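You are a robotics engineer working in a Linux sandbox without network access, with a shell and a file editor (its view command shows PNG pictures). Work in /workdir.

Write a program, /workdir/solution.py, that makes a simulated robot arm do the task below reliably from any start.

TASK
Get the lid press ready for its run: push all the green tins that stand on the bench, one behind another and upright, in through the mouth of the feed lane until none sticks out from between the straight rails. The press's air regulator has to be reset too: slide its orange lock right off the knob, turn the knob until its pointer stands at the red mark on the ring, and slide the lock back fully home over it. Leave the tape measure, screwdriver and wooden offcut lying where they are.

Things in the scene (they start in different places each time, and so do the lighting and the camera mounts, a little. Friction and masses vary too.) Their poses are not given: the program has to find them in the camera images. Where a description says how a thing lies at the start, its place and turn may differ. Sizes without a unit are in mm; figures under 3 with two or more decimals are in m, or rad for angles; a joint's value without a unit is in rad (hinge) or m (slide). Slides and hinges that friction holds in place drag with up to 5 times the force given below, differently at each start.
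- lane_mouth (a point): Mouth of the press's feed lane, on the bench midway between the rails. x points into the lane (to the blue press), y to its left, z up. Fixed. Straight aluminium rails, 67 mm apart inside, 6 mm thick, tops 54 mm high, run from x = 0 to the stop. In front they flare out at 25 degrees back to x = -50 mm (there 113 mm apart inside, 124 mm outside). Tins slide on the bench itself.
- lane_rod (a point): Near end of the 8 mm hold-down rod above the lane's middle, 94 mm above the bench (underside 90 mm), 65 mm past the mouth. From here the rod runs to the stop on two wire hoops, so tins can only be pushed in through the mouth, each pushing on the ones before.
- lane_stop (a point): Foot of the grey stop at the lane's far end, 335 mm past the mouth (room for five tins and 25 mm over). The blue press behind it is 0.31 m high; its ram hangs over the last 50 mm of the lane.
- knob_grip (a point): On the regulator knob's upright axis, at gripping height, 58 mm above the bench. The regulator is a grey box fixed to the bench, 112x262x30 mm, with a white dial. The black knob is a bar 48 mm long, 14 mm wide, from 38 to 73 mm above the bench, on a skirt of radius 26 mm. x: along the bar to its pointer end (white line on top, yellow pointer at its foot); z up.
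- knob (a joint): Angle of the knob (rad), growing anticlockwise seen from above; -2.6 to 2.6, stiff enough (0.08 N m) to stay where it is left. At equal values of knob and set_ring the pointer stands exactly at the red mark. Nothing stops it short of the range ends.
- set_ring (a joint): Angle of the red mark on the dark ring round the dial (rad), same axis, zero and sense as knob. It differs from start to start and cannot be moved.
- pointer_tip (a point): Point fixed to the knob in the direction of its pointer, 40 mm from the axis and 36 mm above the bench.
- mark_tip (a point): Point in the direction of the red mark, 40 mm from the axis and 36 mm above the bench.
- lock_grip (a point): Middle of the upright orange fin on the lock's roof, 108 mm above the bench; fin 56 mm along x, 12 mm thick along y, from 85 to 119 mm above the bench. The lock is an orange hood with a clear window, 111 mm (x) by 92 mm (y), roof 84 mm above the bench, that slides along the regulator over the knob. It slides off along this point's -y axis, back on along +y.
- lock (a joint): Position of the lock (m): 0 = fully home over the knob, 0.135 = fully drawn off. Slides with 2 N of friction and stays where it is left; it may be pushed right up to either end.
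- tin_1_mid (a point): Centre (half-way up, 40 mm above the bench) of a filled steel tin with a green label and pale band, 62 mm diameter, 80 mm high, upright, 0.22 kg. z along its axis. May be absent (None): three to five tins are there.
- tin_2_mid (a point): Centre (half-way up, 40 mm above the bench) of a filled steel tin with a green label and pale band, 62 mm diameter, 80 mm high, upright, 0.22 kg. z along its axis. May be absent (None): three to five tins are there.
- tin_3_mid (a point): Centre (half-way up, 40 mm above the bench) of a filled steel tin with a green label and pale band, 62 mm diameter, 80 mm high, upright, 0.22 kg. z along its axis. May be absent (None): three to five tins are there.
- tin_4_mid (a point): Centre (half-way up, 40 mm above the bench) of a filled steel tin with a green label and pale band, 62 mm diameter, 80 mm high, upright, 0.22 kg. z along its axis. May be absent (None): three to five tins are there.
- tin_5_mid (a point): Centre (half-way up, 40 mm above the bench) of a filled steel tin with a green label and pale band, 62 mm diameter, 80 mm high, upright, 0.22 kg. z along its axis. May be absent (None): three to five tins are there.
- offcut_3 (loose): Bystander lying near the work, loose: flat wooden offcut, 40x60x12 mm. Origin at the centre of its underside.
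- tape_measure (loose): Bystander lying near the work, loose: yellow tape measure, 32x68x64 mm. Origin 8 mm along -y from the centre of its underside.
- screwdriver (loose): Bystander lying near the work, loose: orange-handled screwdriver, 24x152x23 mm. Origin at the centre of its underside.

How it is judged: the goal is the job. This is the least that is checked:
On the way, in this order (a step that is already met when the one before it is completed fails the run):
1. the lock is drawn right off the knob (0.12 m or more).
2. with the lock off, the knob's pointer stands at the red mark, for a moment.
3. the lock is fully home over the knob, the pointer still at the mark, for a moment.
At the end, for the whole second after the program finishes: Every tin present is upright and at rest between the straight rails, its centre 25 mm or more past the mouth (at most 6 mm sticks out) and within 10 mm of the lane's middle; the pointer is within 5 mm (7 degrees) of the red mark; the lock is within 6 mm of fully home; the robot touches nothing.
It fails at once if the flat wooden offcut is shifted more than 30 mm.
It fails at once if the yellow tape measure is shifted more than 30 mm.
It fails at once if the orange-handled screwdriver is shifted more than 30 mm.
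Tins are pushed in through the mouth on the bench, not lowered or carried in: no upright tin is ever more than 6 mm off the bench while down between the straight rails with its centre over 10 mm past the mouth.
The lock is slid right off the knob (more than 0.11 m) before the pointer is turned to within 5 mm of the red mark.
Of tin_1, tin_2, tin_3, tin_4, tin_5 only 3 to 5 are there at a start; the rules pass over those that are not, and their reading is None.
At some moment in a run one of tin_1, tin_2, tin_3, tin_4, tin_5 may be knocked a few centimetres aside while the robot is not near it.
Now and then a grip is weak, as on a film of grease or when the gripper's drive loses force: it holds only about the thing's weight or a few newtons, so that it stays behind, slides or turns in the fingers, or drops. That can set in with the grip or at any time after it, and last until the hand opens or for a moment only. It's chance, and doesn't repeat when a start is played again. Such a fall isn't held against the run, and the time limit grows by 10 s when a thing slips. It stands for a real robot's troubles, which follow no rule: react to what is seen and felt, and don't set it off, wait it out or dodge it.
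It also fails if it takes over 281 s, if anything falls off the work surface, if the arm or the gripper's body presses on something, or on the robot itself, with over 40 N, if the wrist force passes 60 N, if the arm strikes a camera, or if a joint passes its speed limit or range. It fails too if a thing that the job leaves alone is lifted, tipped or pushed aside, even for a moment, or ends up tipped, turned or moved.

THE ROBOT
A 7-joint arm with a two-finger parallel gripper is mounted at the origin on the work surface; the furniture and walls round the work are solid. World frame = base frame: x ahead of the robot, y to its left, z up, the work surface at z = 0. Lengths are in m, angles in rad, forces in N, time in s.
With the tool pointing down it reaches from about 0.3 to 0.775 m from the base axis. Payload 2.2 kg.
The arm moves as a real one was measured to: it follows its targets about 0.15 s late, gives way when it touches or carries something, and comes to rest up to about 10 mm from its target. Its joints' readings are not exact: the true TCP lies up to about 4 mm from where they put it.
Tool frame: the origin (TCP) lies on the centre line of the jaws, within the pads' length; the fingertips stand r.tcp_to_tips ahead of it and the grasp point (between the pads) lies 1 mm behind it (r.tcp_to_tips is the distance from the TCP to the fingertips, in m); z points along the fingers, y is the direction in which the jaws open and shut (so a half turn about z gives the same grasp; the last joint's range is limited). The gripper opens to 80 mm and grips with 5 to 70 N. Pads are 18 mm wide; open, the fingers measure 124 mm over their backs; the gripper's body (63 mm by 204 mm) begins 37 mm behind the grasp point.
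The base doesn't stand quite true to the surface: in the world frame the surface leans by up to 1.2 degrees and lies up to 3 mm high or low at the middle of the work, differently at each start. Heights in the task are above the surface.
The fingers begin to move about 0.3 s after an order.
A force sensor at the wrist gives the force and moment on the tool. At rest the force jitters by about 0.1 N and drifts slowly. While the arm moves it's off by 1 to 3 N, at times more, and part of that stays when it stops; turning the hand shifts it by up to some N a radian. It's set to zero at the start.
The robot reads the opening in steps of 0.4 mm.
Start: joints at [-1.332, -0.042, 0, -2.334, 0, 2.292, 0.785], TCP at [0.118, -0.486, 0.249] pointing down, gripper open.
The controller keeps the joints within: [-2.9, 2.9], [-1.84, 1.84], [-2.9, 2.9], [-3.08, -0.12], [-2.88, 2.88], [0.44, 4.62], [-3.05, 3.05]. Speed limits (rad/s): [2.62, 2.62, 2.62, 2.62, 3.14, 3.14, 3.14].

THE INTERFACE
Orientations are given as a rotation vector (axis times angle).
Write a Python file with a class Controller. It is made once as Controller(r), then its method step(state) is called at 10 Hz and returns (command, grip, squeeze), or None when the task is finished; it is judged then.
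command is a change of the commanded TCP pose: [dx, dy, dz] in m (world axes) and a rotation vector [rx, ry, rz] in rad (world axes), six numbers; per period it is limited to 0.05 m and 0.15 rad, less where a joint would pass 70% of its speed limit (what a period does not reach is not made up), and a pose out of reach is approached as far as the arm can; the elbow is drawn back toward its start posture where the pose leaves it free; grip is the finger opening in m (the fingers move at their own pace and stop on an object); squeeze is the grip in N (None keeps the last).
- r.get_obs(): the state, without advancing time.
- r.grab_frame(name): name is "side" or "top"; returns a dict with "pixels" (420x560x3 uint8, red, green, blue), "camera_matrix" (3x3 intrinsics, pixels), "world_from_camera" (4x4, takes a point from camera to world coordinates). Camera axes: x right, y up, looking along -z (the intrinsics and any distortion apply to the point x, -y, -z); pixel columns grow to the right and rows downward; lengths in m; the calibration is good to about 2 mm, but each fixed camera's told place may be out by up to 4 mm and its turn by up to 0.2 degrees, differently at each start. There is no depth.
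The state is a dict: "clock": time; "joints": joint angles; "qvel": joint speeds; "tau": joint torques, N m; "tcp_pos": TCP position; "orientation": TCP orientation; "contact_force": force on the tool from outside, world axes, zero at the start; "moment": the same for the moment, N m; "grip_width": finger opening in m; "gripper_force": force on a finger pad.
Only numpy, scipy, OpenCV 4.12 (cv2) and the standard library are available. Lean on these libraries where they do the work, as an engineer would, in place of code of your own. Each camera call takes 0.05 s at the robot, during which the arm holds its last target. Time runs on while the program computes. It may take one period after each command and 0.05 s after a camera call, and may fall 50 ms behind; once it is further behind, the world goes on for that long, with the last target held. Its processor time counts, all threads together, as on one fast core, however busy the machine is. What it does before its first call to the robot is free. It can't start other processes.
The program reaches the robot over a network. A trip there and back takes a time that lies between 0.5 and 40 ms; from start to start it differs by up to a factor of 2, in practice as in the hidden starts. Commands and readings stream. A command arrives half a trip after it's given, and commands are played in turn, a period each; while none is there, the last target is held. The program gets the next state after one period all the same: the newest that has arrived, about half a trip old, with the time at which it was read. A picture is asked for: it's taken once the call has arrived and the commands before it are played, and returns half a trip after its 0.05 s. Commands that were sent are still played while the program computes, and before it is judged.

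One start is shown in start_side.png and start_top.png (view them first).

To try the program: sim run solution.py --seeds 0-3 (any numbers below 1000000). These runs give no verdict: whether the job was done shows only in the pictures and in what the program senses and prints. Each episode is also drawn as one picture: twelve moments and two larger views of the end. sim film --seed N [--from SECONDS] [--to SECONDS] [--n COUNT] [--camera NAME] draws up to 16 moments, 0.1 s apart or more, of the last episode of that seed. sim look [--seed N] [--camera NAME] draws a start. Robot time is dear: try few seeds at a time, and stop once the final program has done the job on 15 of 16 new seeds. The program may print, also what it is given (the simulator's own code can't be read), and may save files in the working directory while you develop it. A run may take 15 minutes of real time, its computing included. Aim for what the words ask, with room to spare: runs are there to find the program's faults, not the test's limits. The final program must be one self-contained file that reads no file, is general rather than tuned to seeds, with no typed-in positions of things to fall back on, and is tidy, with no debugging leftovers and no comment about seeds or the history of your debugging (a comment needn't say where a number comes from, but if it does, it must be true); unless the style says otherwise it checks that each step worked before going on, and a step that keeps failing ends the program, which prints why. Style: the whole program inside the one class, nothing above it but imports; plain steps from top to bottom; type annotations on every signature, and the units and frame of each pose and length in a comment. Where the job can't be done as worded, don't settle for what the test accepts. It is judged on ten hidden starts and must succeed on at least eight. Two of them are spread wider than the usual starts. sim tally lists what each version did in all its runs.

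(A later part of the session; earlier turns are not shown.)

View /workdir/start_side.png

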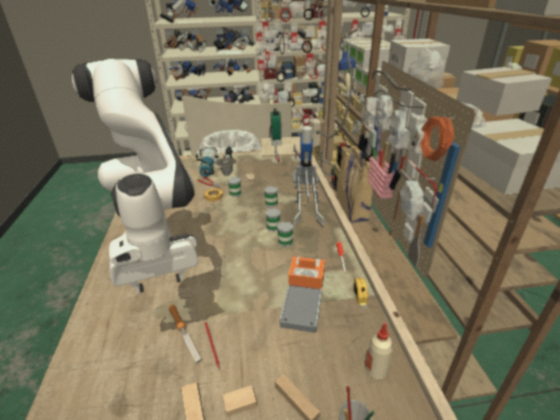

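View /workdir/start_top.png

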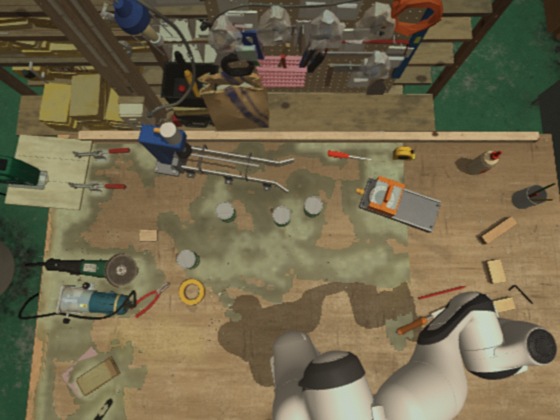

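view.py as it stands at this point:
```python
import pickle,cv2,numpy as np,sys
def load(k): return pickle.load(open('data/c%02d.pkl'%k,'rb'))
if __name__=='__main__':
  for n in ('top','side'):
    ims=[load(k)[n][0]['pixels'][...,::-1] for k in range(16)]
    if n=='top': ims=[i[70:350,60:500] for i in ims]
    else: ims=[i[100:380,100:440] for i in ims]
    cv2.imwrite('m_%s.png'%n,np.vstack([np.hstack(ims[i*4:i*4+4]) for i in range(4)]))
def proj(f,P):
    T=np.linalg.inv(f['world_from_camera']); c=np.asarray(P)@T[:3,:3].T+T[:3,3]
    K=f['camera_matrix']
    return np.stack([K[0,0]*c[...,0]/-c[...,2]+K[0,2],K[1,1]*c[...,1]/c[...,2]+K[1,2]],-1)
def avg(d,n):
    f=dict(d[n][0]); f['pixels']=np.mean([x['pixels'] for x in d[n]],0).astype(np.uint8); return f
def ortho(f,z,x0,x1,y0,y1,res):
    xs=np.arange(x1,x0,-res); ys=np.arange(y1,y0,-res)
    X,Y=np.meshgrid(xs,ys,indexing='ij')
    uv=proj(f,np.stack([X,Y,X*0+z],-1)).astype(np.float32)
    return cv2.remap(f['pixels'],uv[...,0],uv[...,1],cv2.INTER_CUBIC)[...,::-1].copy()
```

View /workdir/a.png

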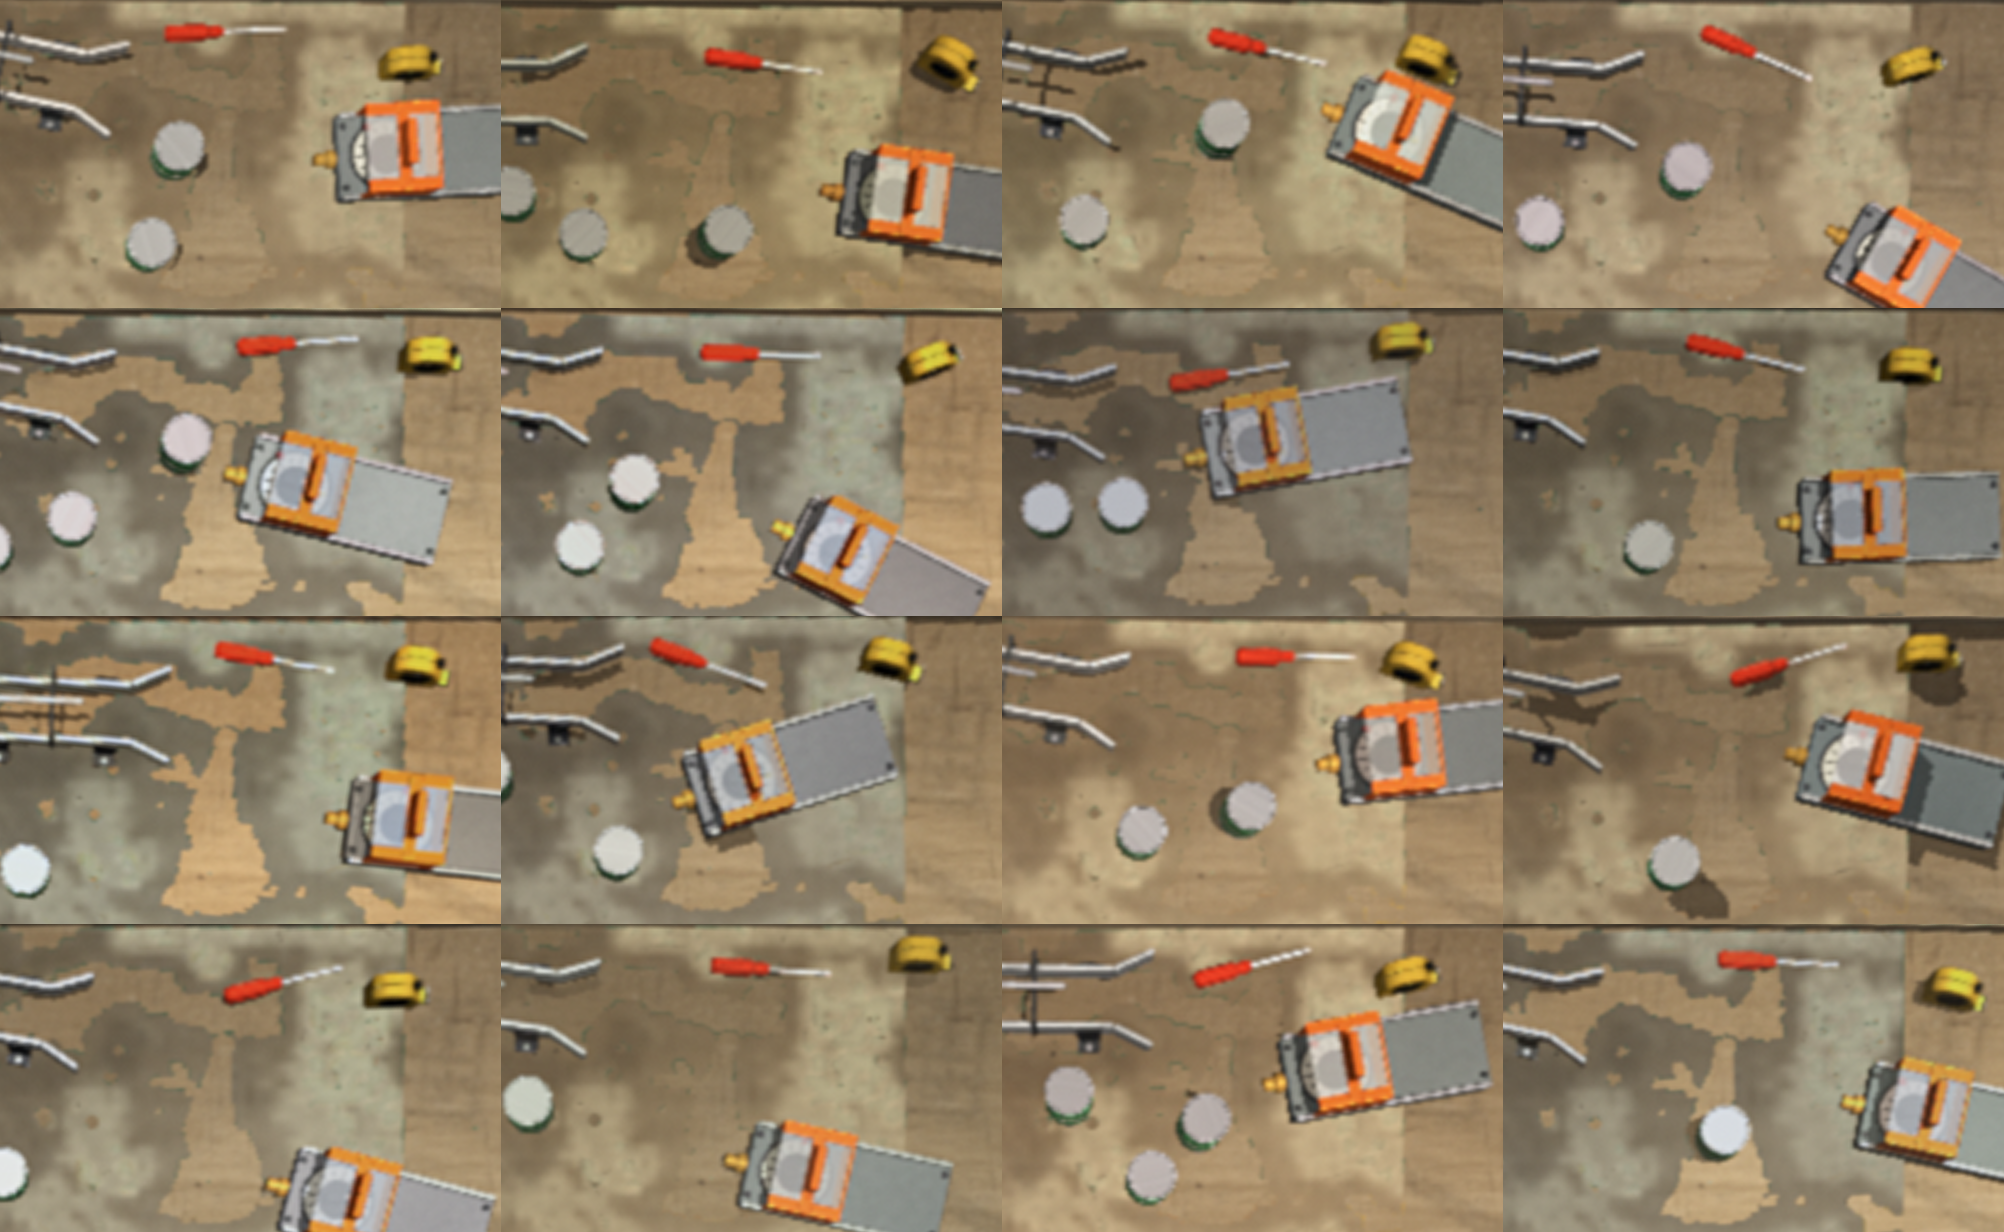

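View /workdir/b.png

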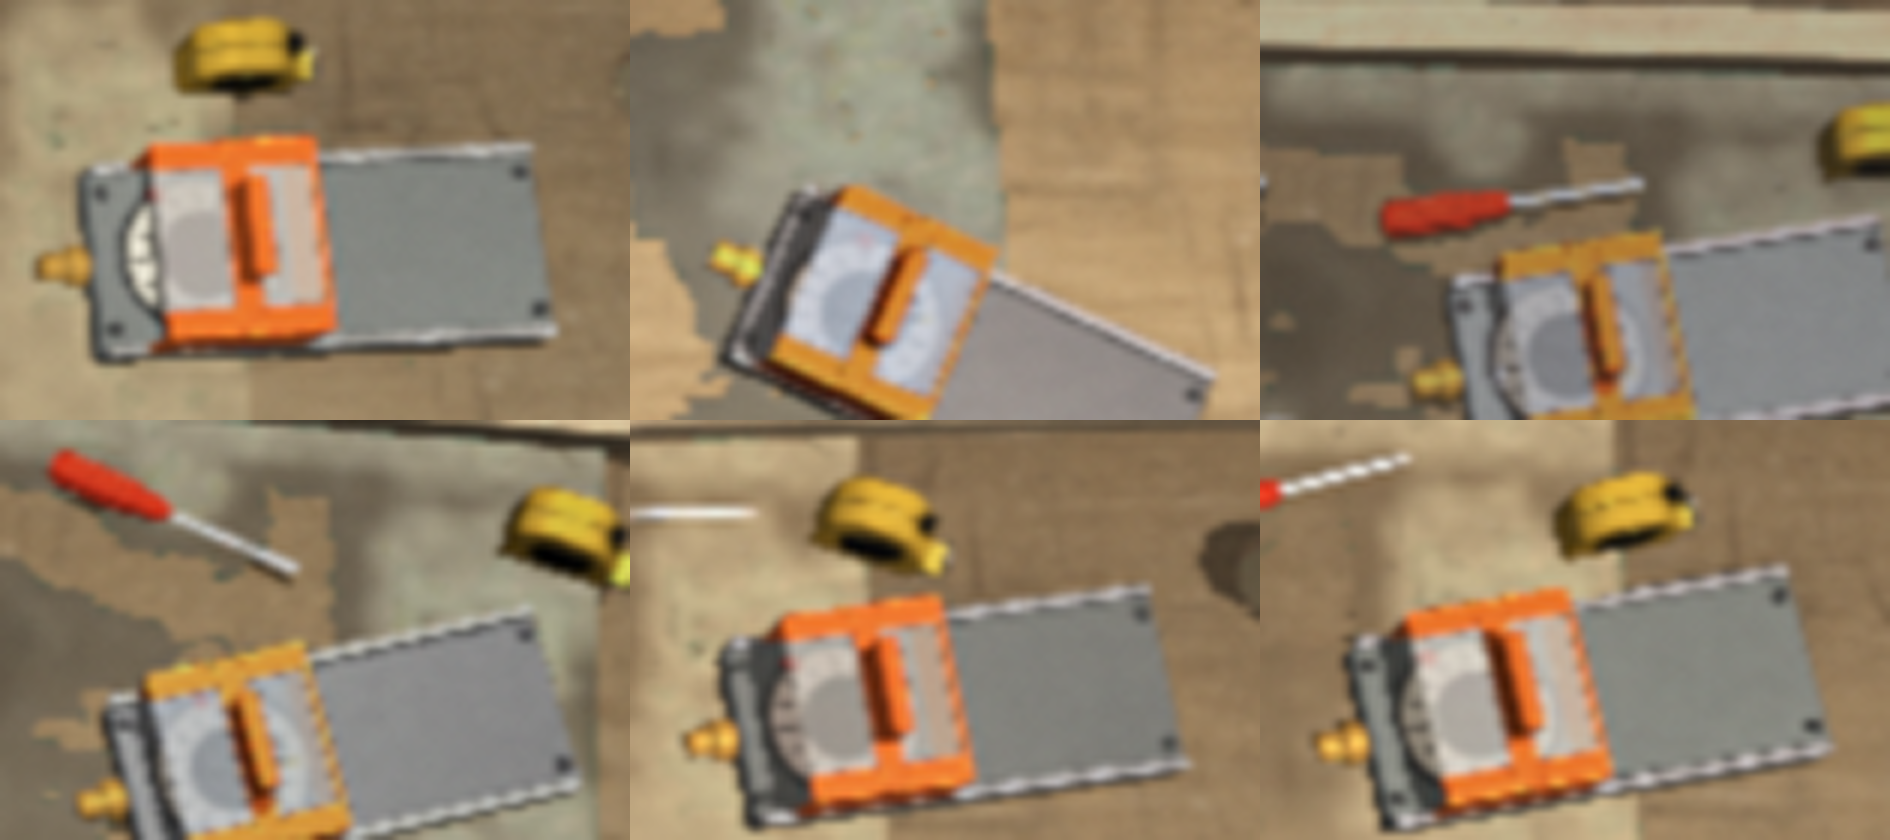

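```bash
cd /workdir; cat > pv.py <<'E'
from view import *
from scipy import ndimage as ni, optimize as op
def place(pose,P):
    c,s=np.cos(pose[2]),np.sin(pose[2]); P=np.asarray(P,float)
    return np.stack([pose[0]+c*P[...,0]-s*P[...,1],pose[1]+s*P[...,0]+c*P[...,1],P[...,2]],-1)
def samp(f,img,P):
    uv=proj(f,P); return ni.map_coordinates(img,[uv[...,1],uv[...,0]],order=1,mode='nearest')
def patch(x0,x1,y0,y1,z,st=0.003):
    X,Y=np.meshgrid(np.linspace(x0,x1,int(abs(x1-x0)/st)+1),np.linspace(y0,y1,int(abs(y1-y0)/st)+1))
    return np.stack([X.ravel(),Y.ravel(),X.ravel()*0+z],-1)
def search(f,img,P,w,yaws,z,res=0.004):
    xs=np.arange(0.2,0.85,res); ys=np.arange(-0.7,0.7,res)
    X,Y=np.meshgrid(xs,ys,indexing='ij'); o=samp(f,img,np.stack([X,Y,X*0+z],-1)).astype(np.float32)
    n=int(np.abs(np.hypot(P[:,0],P[:,1])).max()/res)+2; best=(-1e9,)
    for a in yaws:
        Q=np.rint(place((0,0,a),P)[:,:2]/res).astype(int)+n
        k=np.zeros((2*n+1,)*2,np.float32); np.add.at(k,(Q[:,0],Q[:,1]),w)
        s=cv2.filter2D(o,-1,k,borderType=cv2.BORDER_CONSTANT); i,j=np.unravel_index(s.argmax(),s.shape)
        if s[i,j]>best[0]: best=(s[i,j],xs[i],ys[j],a)
    return np.array(best[1:]),best[0]
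def refine(fn,p,st):
    r=op.minimize(lambda q:-fn(q),p,method='Nelder-Mead',options=dict(initial_simplex=np.vstack([p,p+np.diag(st)]),xatol=1e-4,fatol=1e-2)); return r.x,-r.fun
def local(f,pose,z,x0,x1,y0,y1,res):
    X,Y=np.meshgrid(np.arange(x1,x0,-res),np.arange(y1,y0,-res),indexing='ij')
    uv=proj(f,place(pose,np.stack([X,Y,X*0+z],-1))).astype(np.float32)
    return cv2.remap(f['pixels'],uv[...,0],uv[...,1],cv2.INTER_CUBIC)[...,::-1].copy()
def lock(f):
    p=f['pixels'].astype(np.float32); o=np.clip(((p[...,0]-p[...,2])/(p.sum(2)+30)-.2)/.2,0,1)
    P=patch(-.066,.066,-.056,.056,.084); ax,ay=abs(P[:,0]),abs(P[:,1])
    on=(ax<.0555)&(ay<.046)&((ax>.04)|(ay<.01)); w=np.where(on,1/on.sum(),-1/(~on).sum())
    q,s=search(f,o,P,w,np.radians(np.arange(-90,90,6)),.084)
    return refine(lambda q:samp(f,o,place(q,P))@w,q,[.003,.003,.05])
def lane(f):
    b=f['pixels'][...,2].astype(np.float32); r=np.clip(cv2.morphologyEx(b,cv2.MORPH_TOPHAT,np.ones((5,5),np.uint8)),0,60)
    x=np.arange(-.05,.25,.003); y=.0365+np.maximum(-x,0)*np.tan(np.radians(25))
    P=np.vstack([np.stack([x,s*y,x*0+.054],-1) for s in(1,-1)]); w=np.tile(np.where(x<0,3.,1),2); w/=w.sum()
    q,s=search(f,r,P,w,np.radians(np.arange(40,140,2)),.054)
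    return refine(lambda q:samp(f,b,place(q,P))@w,q,[.003,.003,.01])
if __name__=='__main__':
    import time
    A=[];B=[];C=[];D=[];E=[]
    for k in range(16):
        d=load(k); f=avg(d,'top'); t=time.time(); q,s=lock(f); l,s2=lane(f); print(k,q.round(4),round(s,2),l.round(4),round(s2),time.time()-t)
        A.append(local(f,q,.084,-.08,.08,-.22,.12,.0004)); B.append(local(f,q,.032,-.08,.08,-.22,.12,.0004)); C.append(local(avg(d,'side'),q,.032,-.08,.08,-.22,.12,.0004));E.append(local(avg(d,'side'),q,.084,-.08,.08,-.22,.12,.0004))
        D.append(local(f,l,.054,-.1,.35,-.08,.08,.0008))
    m=lambda A:np.mean(A,0).astype(np.uint8)
    cv2.imwrite('a.png',np.vstack([np.hstack([m(A),m(B)]),np.hstack([m(E),m(C)])]))
    cv2.imwrite('b.png',np.vstack([np.hstack(D[:8]),np.hstack(D[8:])]))
E
python3 pv.py
```

View /workdir/a.png

View /workdir/b.png

```text
0 [ 0.5488 -0.3609  0.053 ] 0.81 [0.6391 0.0461 1.3586] 183 0.5014064311981201
1 [ 0.4912 -0.3679 -0.146 ] 0.79 [0.6268 0.0875 1.5651] 138 0.46384143829345703
2 [ 0.5751 -0.3566 -0.3989] 0.75 [0.63   0.0493 1.3759] 157 0.3677341938018799
3 [ 0.4026 -0.3602 -0.5284] 0.79 [0.6197 0.0238 1.4887] 172 0.42595386505126953
4 [ 0.5141 -0.2421 -0.2456] 0.71 [0.6388 0.061  1.3756] 192 0.46715331077575684
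5 [ 0.4275 -0.287  -0.4593] 0.65 [0.638  0.0768 1.417 ] 183 0.4380161762237549
6 [ 0.5721 -0.1875  0.1747] 0.52 [0.6162 0.0603 1.4452] 153 0.48821330070495605
7 [ 0.474  -0.3138  0.0361] 0.76 [0.6377 0.0845 1.4084] 162 0.47241711616516113
8 [ 0.4791 -0.3705 -0.1126] 0.72 [ 0.6188 -0.0173  1.5334] 202 0.4569833278656006
9 [ 0.5356 -0.1638  0.3086] 0.57 [0.647  0.0447 1.5321] 174 0.39504075050354004
10 [ 0.5693 -0.3602  0.1086] 0.79 [0.6442 0.0438 1.3907] 181 0.4294111728668213
11 [ 0.5481 -0.3192 -0.2603] 0.78 [0.6162 0.0595 1.3689] 148 0.45456576347351074
12 [ 0.3859 -0.2983 -0.2623] 0.67 [0.6261 0.0903 1.3988] 197 0.3720574378967285
13 [ 0.4229 -0.2441 -0.2167] 0.72 [0.6437 0.0811 1.416 ] 181 0.39396190643310547
14 [ 0.5596 -0.2901  0.1712] 0.78 [0.6482 0.0066 1.5543] 174 0.5030505657196045
15 [ 0.5    -0.3899 -0.225 ] 0.43 [0.6352 0.081  1.3665] 180 0.4763815402984619
```

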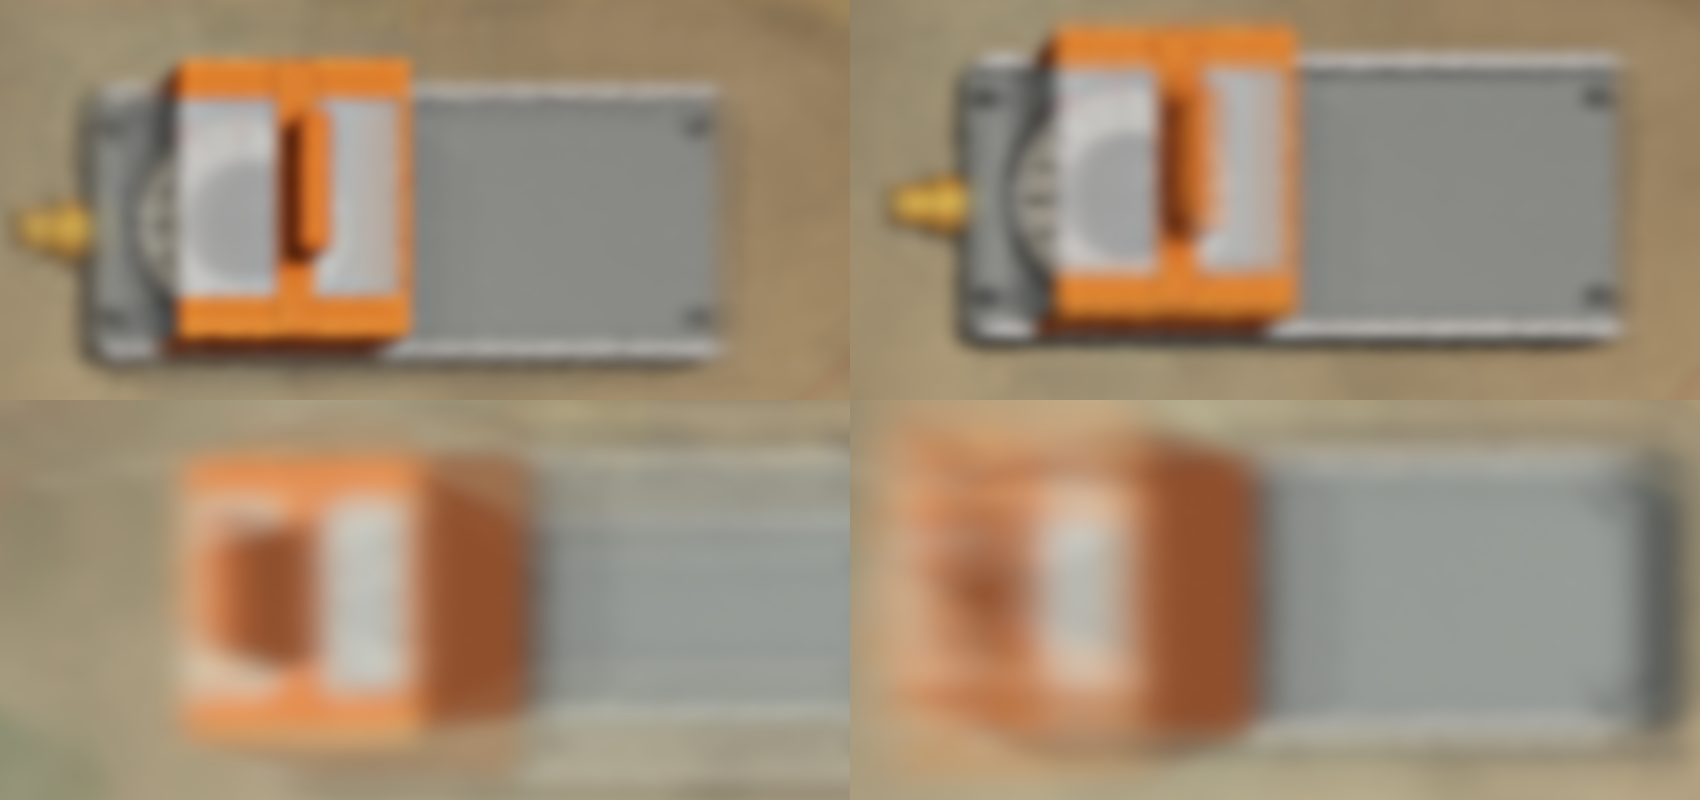

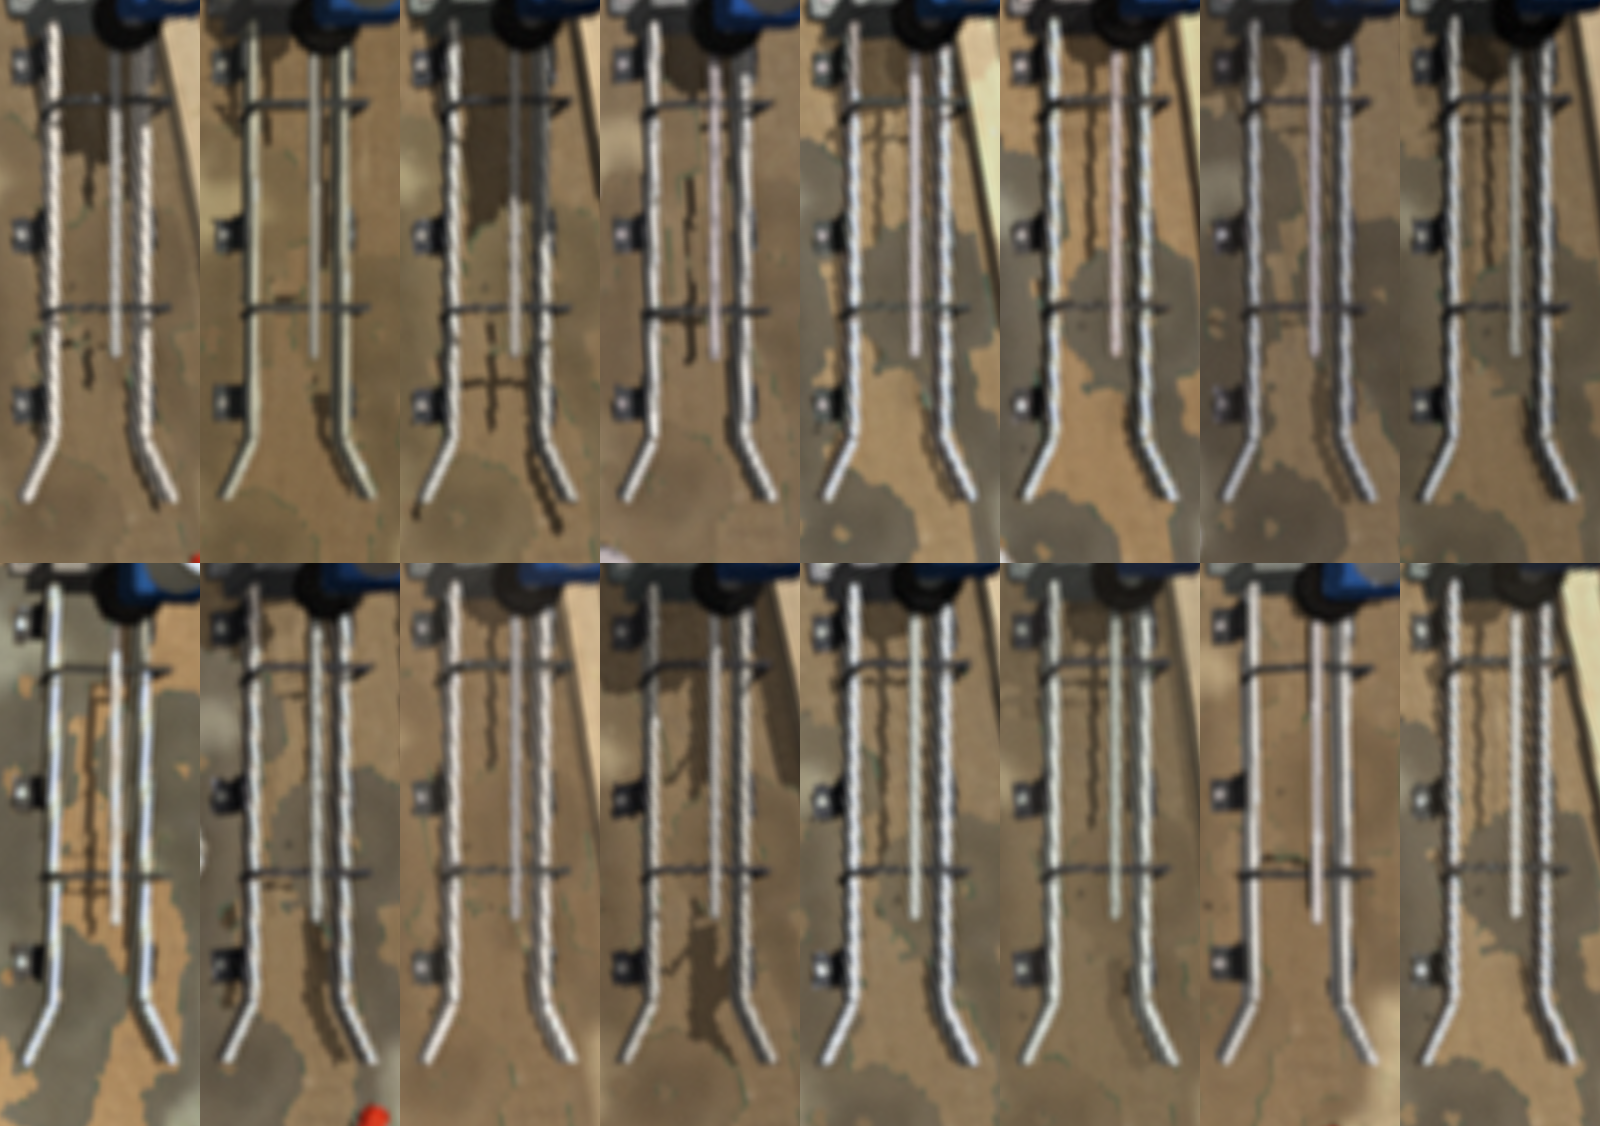

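```bash
cd /workdir; cat > pt.py <<'E'
from pv import *
def green(f):
    p=f['pixels'].astype(np.float32); return (p[...,1]-np.maximum(p[...,0],p[...,2]))/(p.sum(2)+20)
def lidscore(f,img,C,n=24):
    a=np.arange(n)*2*np.pi/n; U=np.stack([np.cos(a),np.sin(a),0*a],-1)
    return samp(f,img,C[...,None,:]+.025*U)-samp(f,img,C[...,None,:]+.037*U)
def tins(f,g):
    b=f['pixels'][...,2].astype(np.float32); lb=np.log(b+10)
    res=.003
    X,Y=np.meshgrid(np.arange(.2,.8,res),np.arange(-.45,.7,res),indexing='ij'); C=np.stack([X,Y,X*0+.08],-1)
    o=samp(f,lb,C); 
    D=[]
    for a in np.arange(16)*np.pi/8:
        u=np.array([np.cos(a),np.sin(a)])/res
        D.append(np.roll(o,-np.rint(u*.025).astype(int),(0,1))-np.roll(o,-np.rint(u*.037).astype(int),(0,1)))
    s=np.clip(D,-.2,.2).mean(0)/.2; s=cv2.GaussianBlur(s,(0,0),.7)
    I=np.argwhere((s==ni.maximum_filter(s,15))&(s>.4)); out=[]
    for i,j in I:
        c=C[i,j]
        p,sc=refine(lambda q:np.clip(np.mean([samp(f,lb,np.r_[q,.08]+(.031-e)*U)-samp(f,lb,np.r_[q,.08]+(.031+e)*U) for e in(.0015,.003)],0),-.3,.3).mean()*100,c[:2],[.002,.002])
        gs=[]
        for fr in (f,g):
            v=fr['world_from_camera'][:2,3]-p; a=np.arctan2(v[1],v[0])+np.linspace(-.9,.9,7)
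            P=np.array([[p[0]+.031*np.cos(t),p[1]+.031*np.sin(t),z] for t in a for z in np.arange(.01,.07,.006)])
            gs.append(samp(fr,green(fr),P).mean())
        out.append((p,s[i,j],sc,*gs))
    return out
a=np.arange(32)*np.pi/16; U=np.stack([np.cos(a),np.sin(a),0*a],-1)
if __name__=='__main__':
  import time; S=[];T=[]
  for k in range(16):
    d=load(k); f=avg(d,'top'); g=avg(d,'side'); t=time.time(); r=tins(f,g); print('seed',k,round(time.time()-t,2))
    row=[];row2=[]
    for p,s,sc,g1,g2 in sorted(r,key=lambda x:-x[1]):
        if s>.55 or g1>.02: print('   ',p.round(3),'%.2f %.1f %.3f %.3f'%(s,sc,g1,g2))
        if g1>.01 and s>.6:
            v=g['world_from_camera'][:2,3]-p; v/=np.hypot(*v); n=np.array([-v[1],v[0]])
            Z,L=np.meshgrid(np.arange(.15,-.04,-.001),np.arange(-.05,.05,.001),indexing='ij')
            uv=proj(g,np.stack([p[0]+n[0]*L,p[1]+n[1]*L,Z],-1)).astype(np.float32)
            im=cv2.remap(g['pixels'],uv[...,0],uv[...,1],cv2.INTER_CUBIC)[...,::-1].copy(); im[::4,19]=im[::4,81]=(0,0,255);im[70,::4]=(0,0,255); S.append(im)
  S+= [S[0]*0]*(-len(S)%15)
  cv2.imwrite('a.png',np.vstack([np.hstack(S[i:i+15]) for i in range(0,len(S),15)]))
E
python3 pt.py
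```

View /workdir/a.png

```text
seed 0 1.28
    [ 0.551 -0.078] 1.00 30.0 0.064 0.075
    [0.466 0.315] 1.00 29.4 0.059 0.062
    [ 0.428 -0.043] 0.99 28.1 0.026 0.074
    [ 0.538 -0.325] 0.80 22.0 -0.010 -0.123
    [0.802 0.414] 0.80 29.9 -0.020 -0.038
    [0.75  0.321] 0.76 18.1 -0.026 -0.014
    [0.685 0.685] 0.75 10.0 -0.058 -0.029
    [0.203 0.419] 0.74 6.0 -0.085 -0.057
    [0.788 0.49 ] 0.71 15.6 -0.209 -0.010
    [0.418 0.505] 0.69 10.5 -0.054 -0.030
    [0.245 0.514] 0.64 11.0 -0.111 -0.024
    [0.67  0.416] 0.60 12.4 -0.027 0.002
    [0.709 0.265] 0.60 10.7 -0.048 -0.010
    [0.572 0.689] 0.58 11.6 -0.099 -0.041
    [0.667 0.392] 0.57 12.1 -0.037 0.000
    [0.319 0.687] 0.54 14.4 0.040 -0.011
seed 1 1.31
    [0.495 0.135] 1.00 29.5 0.060 0.073
    [0.446 0.482] 1.00 27.1 0.083 0.083
    [0.38  0.384] 1.00 28.5 0.061 0.079
    [ 0.446 -0.137] 0.99 23.4 0.061 0.083
    [0.704 0.473] 0.95 29.1 -0.013 -0.021
    [0.442 0.044] 0.93 19.1 0.021 0.079
    [0.677 0.684] 0.86 10.9 -0.060 -0.066
    [0.673 0.542] 0.84 17.9 -0.180 -0.001
    [0.387 0.518] 0.76 13.8 -0.066 -0.026
    [ 0.487 -0.333] 0.75 22.9 -0.035 -0.102
    [ 0.697 -0.101] 0.71 12.7 -0.104 -0.059
    [0.567 0.68 ] 0.70 7.4 -0.134 -0.053
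    [0.24  0.517] 0.64 11.0 -0.107 -0.042
    [0.761 0.313] 0.64 15.1 -0.064 -0.040
    [0.764 0.396] 0.63 15.9 -0.063 -0.039
    [0.605 0.377] 0.62 14.9 -0.042 -0.006
    [0.539 0.262] 0.58 8.0 -0.048 -0.029
    [0.764 0.548] 0.57 9.4 -0.056 -0.035
    [0.312 0.686] 0.57 14.3 0.037 -0.021
    [0.632 0.372] 0.56 14.8 -0.055 -0.015
    [0.282 0.691] 0.41 16.7 0.050 -0.021
seed 2 1.29
    [0.536 0.449] 1.00 29.2 0.081 0.060
    [0.439 0.207] 1.00 29.2 0.025 0.069
    [ 0.577 -0.133] 1.00 29.8 0.059 0.086
    [0.458 0.044] 0.98 25.0 0.019 0.074
    [0.794 0.428] 0.80 14.1 -0.014 -0.024
    [0.687 0.69 ] 0.73 11.0 -0.048 -0.030
    [0.756 0.334] 0.66 15.7 -0.032 -0.019
    [0.569 0.69 ] 0.64 12.2 -0.072 -0.043
    [0.241 0.511] 0.63 11.2 -0.124 -0.028
    [0.77  0.501] 0.61 13.0 -0.212 -0.006
    [0.451 0.487] 0.60 12.3 -0.047 -0.030
    [ 0.504 -0.421] 0.60 10.9 -0.042 0.003
    [0.653 0.419] 0.59 12.4 -0.030 0.003
    [ 0.581 -0.323] 0.59 13.5 -0.116 -0.084
    [0.709 0.557] 0.57 11.5 -0.024 0.004
    [ 0.629 -0.259] 0.57 8.3 -0.046 -0.103
    [0.7   0.523] 0.57 8.8 -0.033 0.009
    [0.317 0.687] 0.54 14.4 0.045 -0.012
seed 3 1.31
    [0.41  0.358] 1.00 29.7 0.067 0.084
    [ 0.523 -0.084] 1.00 28.9 0.041 0.090
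    [0.455 0.102] 0.99 28.8 0.022 0.086
    [0.515 0.224] 0.99 25.6 0.028 0.073
    [0.724 0.396] 0.89 22.4 -0.039 -0.021
    [0.677 0.678] 0.75 10.5 -0.056 -0.079
    [0.564 0.683] 0.72 10.4 -0.093 -0.039
    [0.705 0.474] 0.71 12.8 -0.221 -0.003
    [0.464 0.44 ] 0.66 11.8 -0.056 -0.020
    [0.765 0.306] 0.66 15.5 -0.055 -0.030
    [0.245 0.509] 0.65 9.3 -0.062 -0.026
    [0.223 0.332] 0.59 9.9 -0.064 -0.065
    [0.698 0.308] 0.59 15.2 -0.027 -0.017
    [ 0.499 -0.334] 0.57 9.7 -0.022 -0.051
    [0.22  0.421] 0.57 7.6 -0.072 -0.062
    [ 0.412 -0.327] 0.57 20.1 -0.093 -0.088
    [0.602 0.393] 0.56 12.8 -0.038 -0.007
    [0.759 0.397] 0.55 10.2 -0.035 -0.030
    [0.311 0.676] 0.46 15.4 0.031 -0.011
seed 4 1.53
    [0.379 0.276] 1.00 29.8 0.046 0.056
    [0.436 0.165] 1.00 29.4 0.038 0.049
    [ 0.57  -0.087] 1.00 30.0 0.060 0.036
    [0.473 0.058] 1.00 28.7 0.044 0.059
    [0.792 0.432] 0.81 30.0 -0.040 -0.026
    [0.679 0.684] 0.76 10.6 -0.032 -0.012
    [0.775 0.503] 0.76 16.6 -0.195 -0.007
    [ 0.512 -0.208] 0.75 22.3 -0.057 -0.100
    [0.748 0.339] 0.73 18.2 -0.028 -0.017
    [0.761 0.307] 0.71 17.1 -0.027 -0.022
    [ 0.695 -0.123] 0.70 12.2 -0.023 -0.012
    [0.563 0.683] 0.68 11.6 -0.083 -0.027
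    [ 0.22  -0.136] 0.68 5.6 -0.044 -0.030
    [0.238 0.51 ] 0.64 11.4 -0.103 -0.011
    [ 0.55  -0.185] 0.58 9.9 -0.032 -0.071
    [0.687 0.511] 0.58 9.5 -0.005 0.002
    [0.7   0.551] 0.56 11.0 -0.011 -0.004
    [0.314 0.682] 0.55 15.8 0.045 -0.011
    [0.69  0.283] 0.55 9.8 -0.054 -0.026
seed 5 1.24
    [0.464 0.203] 1.00 29.7 0.023 0.051
    [ 0.518 -0.021] 1.00 29.9 0.055 0.080
    [0.435 0.048] 1.00 27.5 0.024 0.076
    [0.779 0.456] 0.85 30.0 -0.038 -0.024
    [0.681 0.682] 0.73 10.3 -0.042 -0.016
    [0.763 0.533] 0.72 16.3 -0.209 -0.016
    [0.47 0.42] 0.71 14.0 -0.050 -0.040
    [0.667 0.527] 0.66 11.3 -0.021 -0.012
    [0.239 0.511] 0.65 10.9 -0.121 -0.015
    [0.567 0.689] 0.62 10.5 -0.071 -0.035
    [0.767 0.384] 0.62 17.7 -0.051 -0.030
    [0.739 0.362] 0.62 15.0 -0.036 -0.024
    [0.766 0.309] 0.61 14.8 -0.060 -0.031
    [0.66  0.367] 0.61 15.9 -0.046 -0.024
    [ 0.501 -0.328] 0.60 10.1 -0.119 -0.008
    [0.647 0.448] 0.59 13.2 -0.046 -0.012
    [ 0.245 -0.422] 0.59 11.8 -0.060 -0.041
    [0.222 0.337] 0.57 11.2 -0.058 -0.071
    [0.312 0.684] 0.52 15.0 0.053 -0.018
    [0.284 0.688] 0.41 16.4 0.056 -0.021
seed 6 1.41
    [ 0.489 -0.005] 1.00 30.0 0.027 0.069
    [0.482 0.091] 1.00 29.9 0.025 0.027
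    [0.386 0.372] 1.00 30.0 0.039 0.041
    [0.404 0.229] 1.00 30.0 0.028 0.070
    [0.737 0.443] 0.95 25.1 -0.022 -0.016
    [0.704 0.345] 0.74 16.7 -0.031 -0.018
    [0.681 0.682] 0.71 10.9 -0.042 -0.065
    [ 0.702 -0.118] 0.69 10.1 -0.092 -0.033
    [0.495 0.45 ] 0.69 13.5 -0.048 -0.028
    [0.568 0.686] 0.67 11.0 -0.088 -0.027
    [0.24  0.509] 0.63 11.2 -0.113 -0.024
    [0.494 0.203] 0.61 7.8 -0.049 -0.009
    [ 0.658 -0.182] 0.59 9.6 -0.101 -0.075
    [0.716 0.512] 0.57 12.8 -0.160 -0.007
    [0.658 0.342] 0.56 7.8 -0.047 -0.015
    [0.225 0.338] 0.56 10.3 -0.053 -0.060
    [ 0.424 -0.024] 0.56 7.9 -0.025 -0.007
    [0.222 0.273] 0.55 7.3 -0.035 -0.030
    [0.315 0.683] 0.54 15.8 0.034 -0.006
    [0.283 0.686] 0.41 14.6 0.038 -0.007
seed 7 1.31
    [0.516 0.195] 1.00 29.7 0.049 0.058
    [0.488 0.297] 1.00 25.0 0.038 0.058
    [ 0.434 -0.038] 0.99 27.4 0.021 0.079
    [0.779 0.466] 0.89 30.0 -0.032 -0.014
    [0.685 0.687] 0.70 11.2 -0.041 -0.008
    [0.764 0.544] 0.66 14.7 -0.217 -0.006
    [0.239 0.51 ] 0.65 11.3 -0.121 -0.010
    [0.57  0.673] 0.65 7.3 -0.107 -0.025
    [0.484 0.453] 0.63 12.5 -0.040 -0.014
    [ 0.465 -0.277] 0.63 19.7 -0.009 -0.086
    [0.656 0.522] 0.59 10.7 -0.012 0.000
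    [0.705 0.365] 0.56 12.7 -0.044 -0.002
    [0.773 0.396] 0.56 18.2 -0.047 -0.019
    [0.311 0.685] 0.53 15.2 0.046 -0.006
    [0.286 0.695] 0.40 12.8 0.073 -0.006
seed 8 1.35
    [0.435 0.463] 1.00 30.0 0.075 0.058
    [0.417 0.117] 1.00 30.0 0.038 0.064
    [0.349 0.254] 1.00 30.0 0.029 0.061
    [0.71  0.344] 0.96 28.5 -0.027 -0.038
    [0.689 0.422] 0.80 13.4 -0.182 -0.011
    [0.677 0.683] 0.76 11.2 -0.040 -0.038
    [0.564 0.684] 0.67 10.8 -0.068 -0.020
    [ 0.473 -0.338] 0.66 17.7 -0.042 -0.072
    [0.238 0.509] 0.64 11.4 -0.115 -0.010
    [0.585 0.379] 0.63 12.1 -0.044 -0.022
    [0.766 0.391] 0.62 17.2 -0.030 -0.037
    [ 0.444 -0.251] 0.62 12.6 -0.016 -0.032
    [0.546 0.258] 0.60 11.2 -0.015 -0.003
    [0.753 0.345] 0.58 11.8 -0.029 -0.041
    [ 0.628 -0.331] 0.57 8.6 0.002 0.008
    [0.701 0.552] 0.57 10.8 -0.006 -0.004
    [0.766 0.541] 0.55 10.9 -0.039 -0.029
    [0.764 0.305] 0.55 13.7 -0.069 -0.038
    [0.314 0.683] 0.55 15.4 0.065 -0.020
    [0.283 0.685] 0.46 15.9 0.061 -0.021
seed 9 1.42
    [0.539 0.168] 1.00 30.0 0.075 0.052
    [0.388 0.406] 1.00 29.1 0.061 0.045
    [0.485 0.304] 1.00 27.3 0.072 0.053
    [ 0.44 -0.  ] 0.99 26.9 0.040 0.049
    [0.748 0.422] 0.97 23.9 -0.028 -0.023
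    [0.681 0.68 ] 0.73 9.8 -0.045 -0.047
    [0.569 0.684] 0.68 10.6 -0.068 -0.027
    [0.716 0.493] 0.68 13.3 -0.206 -0.006
    [0.247 0.513] 0.64 10.6 -0.105 -0.008
    [0.477 0.484] 0.64 13.5 -0.032 -0.028
    [ 0.704 -0.332] 0.63 14.2 -0.032 -0.037
    [0.638 0.329] 0.60 17.7 -0.026 -0.014
    [ 0.633 -0.327] 0.60 13.0 -0.002 0.001
    [0.228 0.34 ] 0.59 9.0 -0.060 -0.056
    [ 0.705 -0.116] 0.57 12.0 -0.173 -0.076
    [0.768 0.548] 0.57 14.4 -0.134 -0.020
    [ 0.504 -0.131] 0.56 13.4 -0.048 -0.136
    [0.32  0.681] 0.56 14.9 0.042 -0.011
    [0.291 0.685] 0.41 16.3 0.048 -0.011
seed 10 1.14
    [0.47  0.391] 1.00 29.2 0.041 0.027
    [ 0.495 -0.166] 0.99 27.3 0.042 0.021
    [ 0.465 -0.03 ] 0.98 25.8 0.017 0.017
    [0.778 0.487] 0.82 15.9 -0.161 -0.018
    [0.795 0.413] 0.80 30.0 -0.029 -0.040
    [ 0.558 -0.327] 0.79 22.9 -0.022 -0.146
    [0.682 0.684] 0.77 10.5 -0.063 -0.036
    [0.745 0.321] 0.71 15.9 -0.031 -0.024
    [ 0.698 -0.117] 0.66 11.5 -0.063 -0.041
    [0.242 0.516] 0.64 11.1 -0.110 -0.036
    [0.425 0.455] 0.62 10.6 -0.066 -0.022
    [0.223 0.356] 0.61 6.1 -0.109 -0.068
    [0.57 0.69] 0.58 10.3 -0.113 -0.049
    [0.315 0.687] 0.51 14.8 0.023 -0.021
    [0.286 0.689] 0.40 14.8 0.027 -0.017
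seed 11 1.31
    [0.403 0.385] 1.00 30.0 0.058 0.048
    [ 0.425 -0.068] 1.00 28.7 0.045 0.054
    [0.396 0.222] 0.99 30.0 0.021 0.057
    [0.774 0.432] 0.91 28.7 -0.022 -0.021
    [ 0.546 -0.282] 0.86 24.0 -0.096 -0.122
    [0.671 0.681] 0.82 11.3 -0.060 -0.026
    [ 0.693 -0.111] 0.72 11.3 -0.060 -0.041
    [0.556 0.683] 0.72 11.3 -0.086 -0.035
    [ 0.632 -0.332] 0.71 15.4 -0.140 -0.054
    [0.584 0.128] 0.70 11.8 -0.052 -0.025
    [0.746 0.343] 0.68 15.2 -0.030 -0.017
    [0.756 0.309] 0.67 14.7 -0.051 -0.027
    [0.759 0.507] 0.66 15.1 -0.214 -0.002
    [ 0.439 -0.332] 0.65 12.9 -0.044 -0.025
    [0.687 0.529] 0.64 11.0 -0.041 -0.001
    [0.235 0.508] 0.64 11.0 -0.114 -0.026
    [0.308 0.677] 0.61 15.3 0.041 -0.013
    [0.444 0.47 ] 0.60 14.8 -0.059 -0.003
    [0.68  0.242] 0.59 9.2 -0.052 -0.020
    [ 0.632 -0.265] 0.58 8.2 -0.026 -0.082
    [0.649 0.037] 0.57 10.4 -0.063 -0.029
    [0.567 0.251] 0.56 9.1 -0.051 -0.026
    [0.649 0.492] 0.56 10.7 -0.025 -0.012
    [0.278 0.68 ] 0.44 16.0 0.036 -0.012
seed 12 1.41
    [0.448 0.459] 1.00 29.8 0.072 0.076
    [0.491 0.301] 1.00 28.0 0.066 0.075
    [0.341 0.266] 1.00 29.8 0.037 0.075
    [0.424 0.144] 1.00 29.9 0.041 0.077
    [0.77  0.471] 0.98 30.0 -0.017 -0.015
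    [0.679 0.683] 0.74 10.8 -0.042 -0.017
    [0.757 0.55 ] 0.71 15.1 -0.209 -0.011
    [ 0.7   -0.113] 0.67 10.1 -0.034 -0.019
    [0.239 0.509] 0.66 11.7 -0.123 -0.015
    [0.568 0.678] 0.66 7.8 -0.090 -0.033
    [0.766 0.311] 0.63 15.8 -0.050 -0.022
    [ 0.238 -0.364] 0.61 9.1 -0.034 -0.019
    [0.447 0.624] 0.60 12.9 -0.056 -0.018
    [0.768 0.385] 0.60 17.5 -0.051 -0.020
    [0.315 0.683] 0.47 15.3 0.053 -0.008
seed 13 1.05
    [0.512 0.114] 1.00 30.0 0.042 0.076
    [0.376 0.275] 1.00 29.9 0.035 0.066
    [0.468 0.241] 1.00 28.5 0.043 0.070
    [0.683 0.683] 0.79 10.7 -0.050 -0.026
    [0.572 0.676] 0.72 7.1 -0.109 -0.040
    [0.782 0.467] 0.71 30.0 -0.007 -0.019
    [0.245 0.513] 0.64 10.8 -0.089 -0.023
    [0.767 0.545] 0.64 13.2 -0.171 -0.007
    [0.76  0.372] 0.64 14.2 -0.020 -0.015
    [0.658 0.516] 0.62 10.4 -0.016 -0.007
    [0.226 0.338] 0.60 9.3 -0.057 -0.060
    [0.701 0.303] 0.60 10.2 -0.041 -0.006
    [0.651 0.431] 0.56 11.3 -0.036 0.002
    [ 0.702 -0.095] 0.56 9.8 -0.053 -0.039
    [0.317 0.684] 0.52 14.4 0.026 -0.011
seed 14 1.39
    [ 0.489 -0.109] 1.00 28.1 0.057 0.101
    [0.361 0.306] 0.99 29.4 0.062 0.088
    [ 0.417 -0.041] 0.99 25.9 0.033 0.098
    [0.524 0.063] 0.99 29.1 0.066 0.094
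    [0.742 0.379] 0.93 23.6 -0.021 -0.029
    [0.666 0.671] 0.75 10.5 -0.064 -0.063
    [ 0.544 -0.259] 0.70 22.0 -0.030 -0.154
    [0.71  0.453] 0.67 13.2 -0.199 -0.004
    [ 0.699 -0.101] 0.67 11.5 -0.175 -0.096
    [0.761 0.318] 0.65 12.6 -0.067 -0.036
    [0.237 0.514] 0.65 11.0 -0.131 -0.032
    [0.473 0.441] 0.64 11.0 -0.067 -0.040
    [0.559 0.689] 0.59 10.8 -0.089 -0.048
    [ 0.282 -0.328] 0.58 10.2 -0.050 -0.032
    [ 0.638 -0.25 ] 0.57 9.4 -0.115 -0.111
    [0.762 0.55 ] 0.57 10.0 -0.056 -0.032
    [0.696 0.559] 0.57 8.5 -0.047 -0.052
    [0.224 0.699] 0.56 6.1 -0.048 -0.011
    [0.309 0.684] 0.55 15.8 0.034 -0.018
    [0.278 0.687] 0.43 16.9 0.034 -0.018
seed 15 1.44
    [0.482 0.3  ] 1.00 29.2 0.034 0.083
    [0.379 0.207] 1.00 29.9 0.033 0.083
    [ 0.474 -0.133] 1.00 29.5 0.010 0.082
    [0.679 0.689] 0.77 9.7 -0.041 -0.012
    [ 0.497 -0.354] 0.77 23.8 -0.020 -0.065
    [0.776 0.533] 0.72 16.4 -0.115 -0.002
    [ 0.508 -0.423] 0.71 12.9 -0.086 -0.118
    [0.743 0.354] 0.67 16.5 -0.028 -0.015
    [0.408 0.425] 0.67 13.8 -0.031 -0.029
    [0.669 0.516] 0.66 11.2 -0.007 -0.000
    [0.565 0.69 ] 0.64 10.3 -0.068 -0.028
    [0.764 0.313] 0.64 14.6 -0.043 -0.026
    [ 0.218 -0.138] 0.62 7.2 -0.044 -0.028
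    [0.24  0.514] 0.61 9.6 -0.091 -0.010
    [0.69  0.306] 0.60 7.5 -0.053 -0.024
    [ 0.229 -0.067] 0.56 5.4 -0.044 -0.030
    [0.7   0.349] 0.55 15.6 -0.051 -0.012
    [0.311 0.686] 0.50 14.0 0.033 -0.009
```

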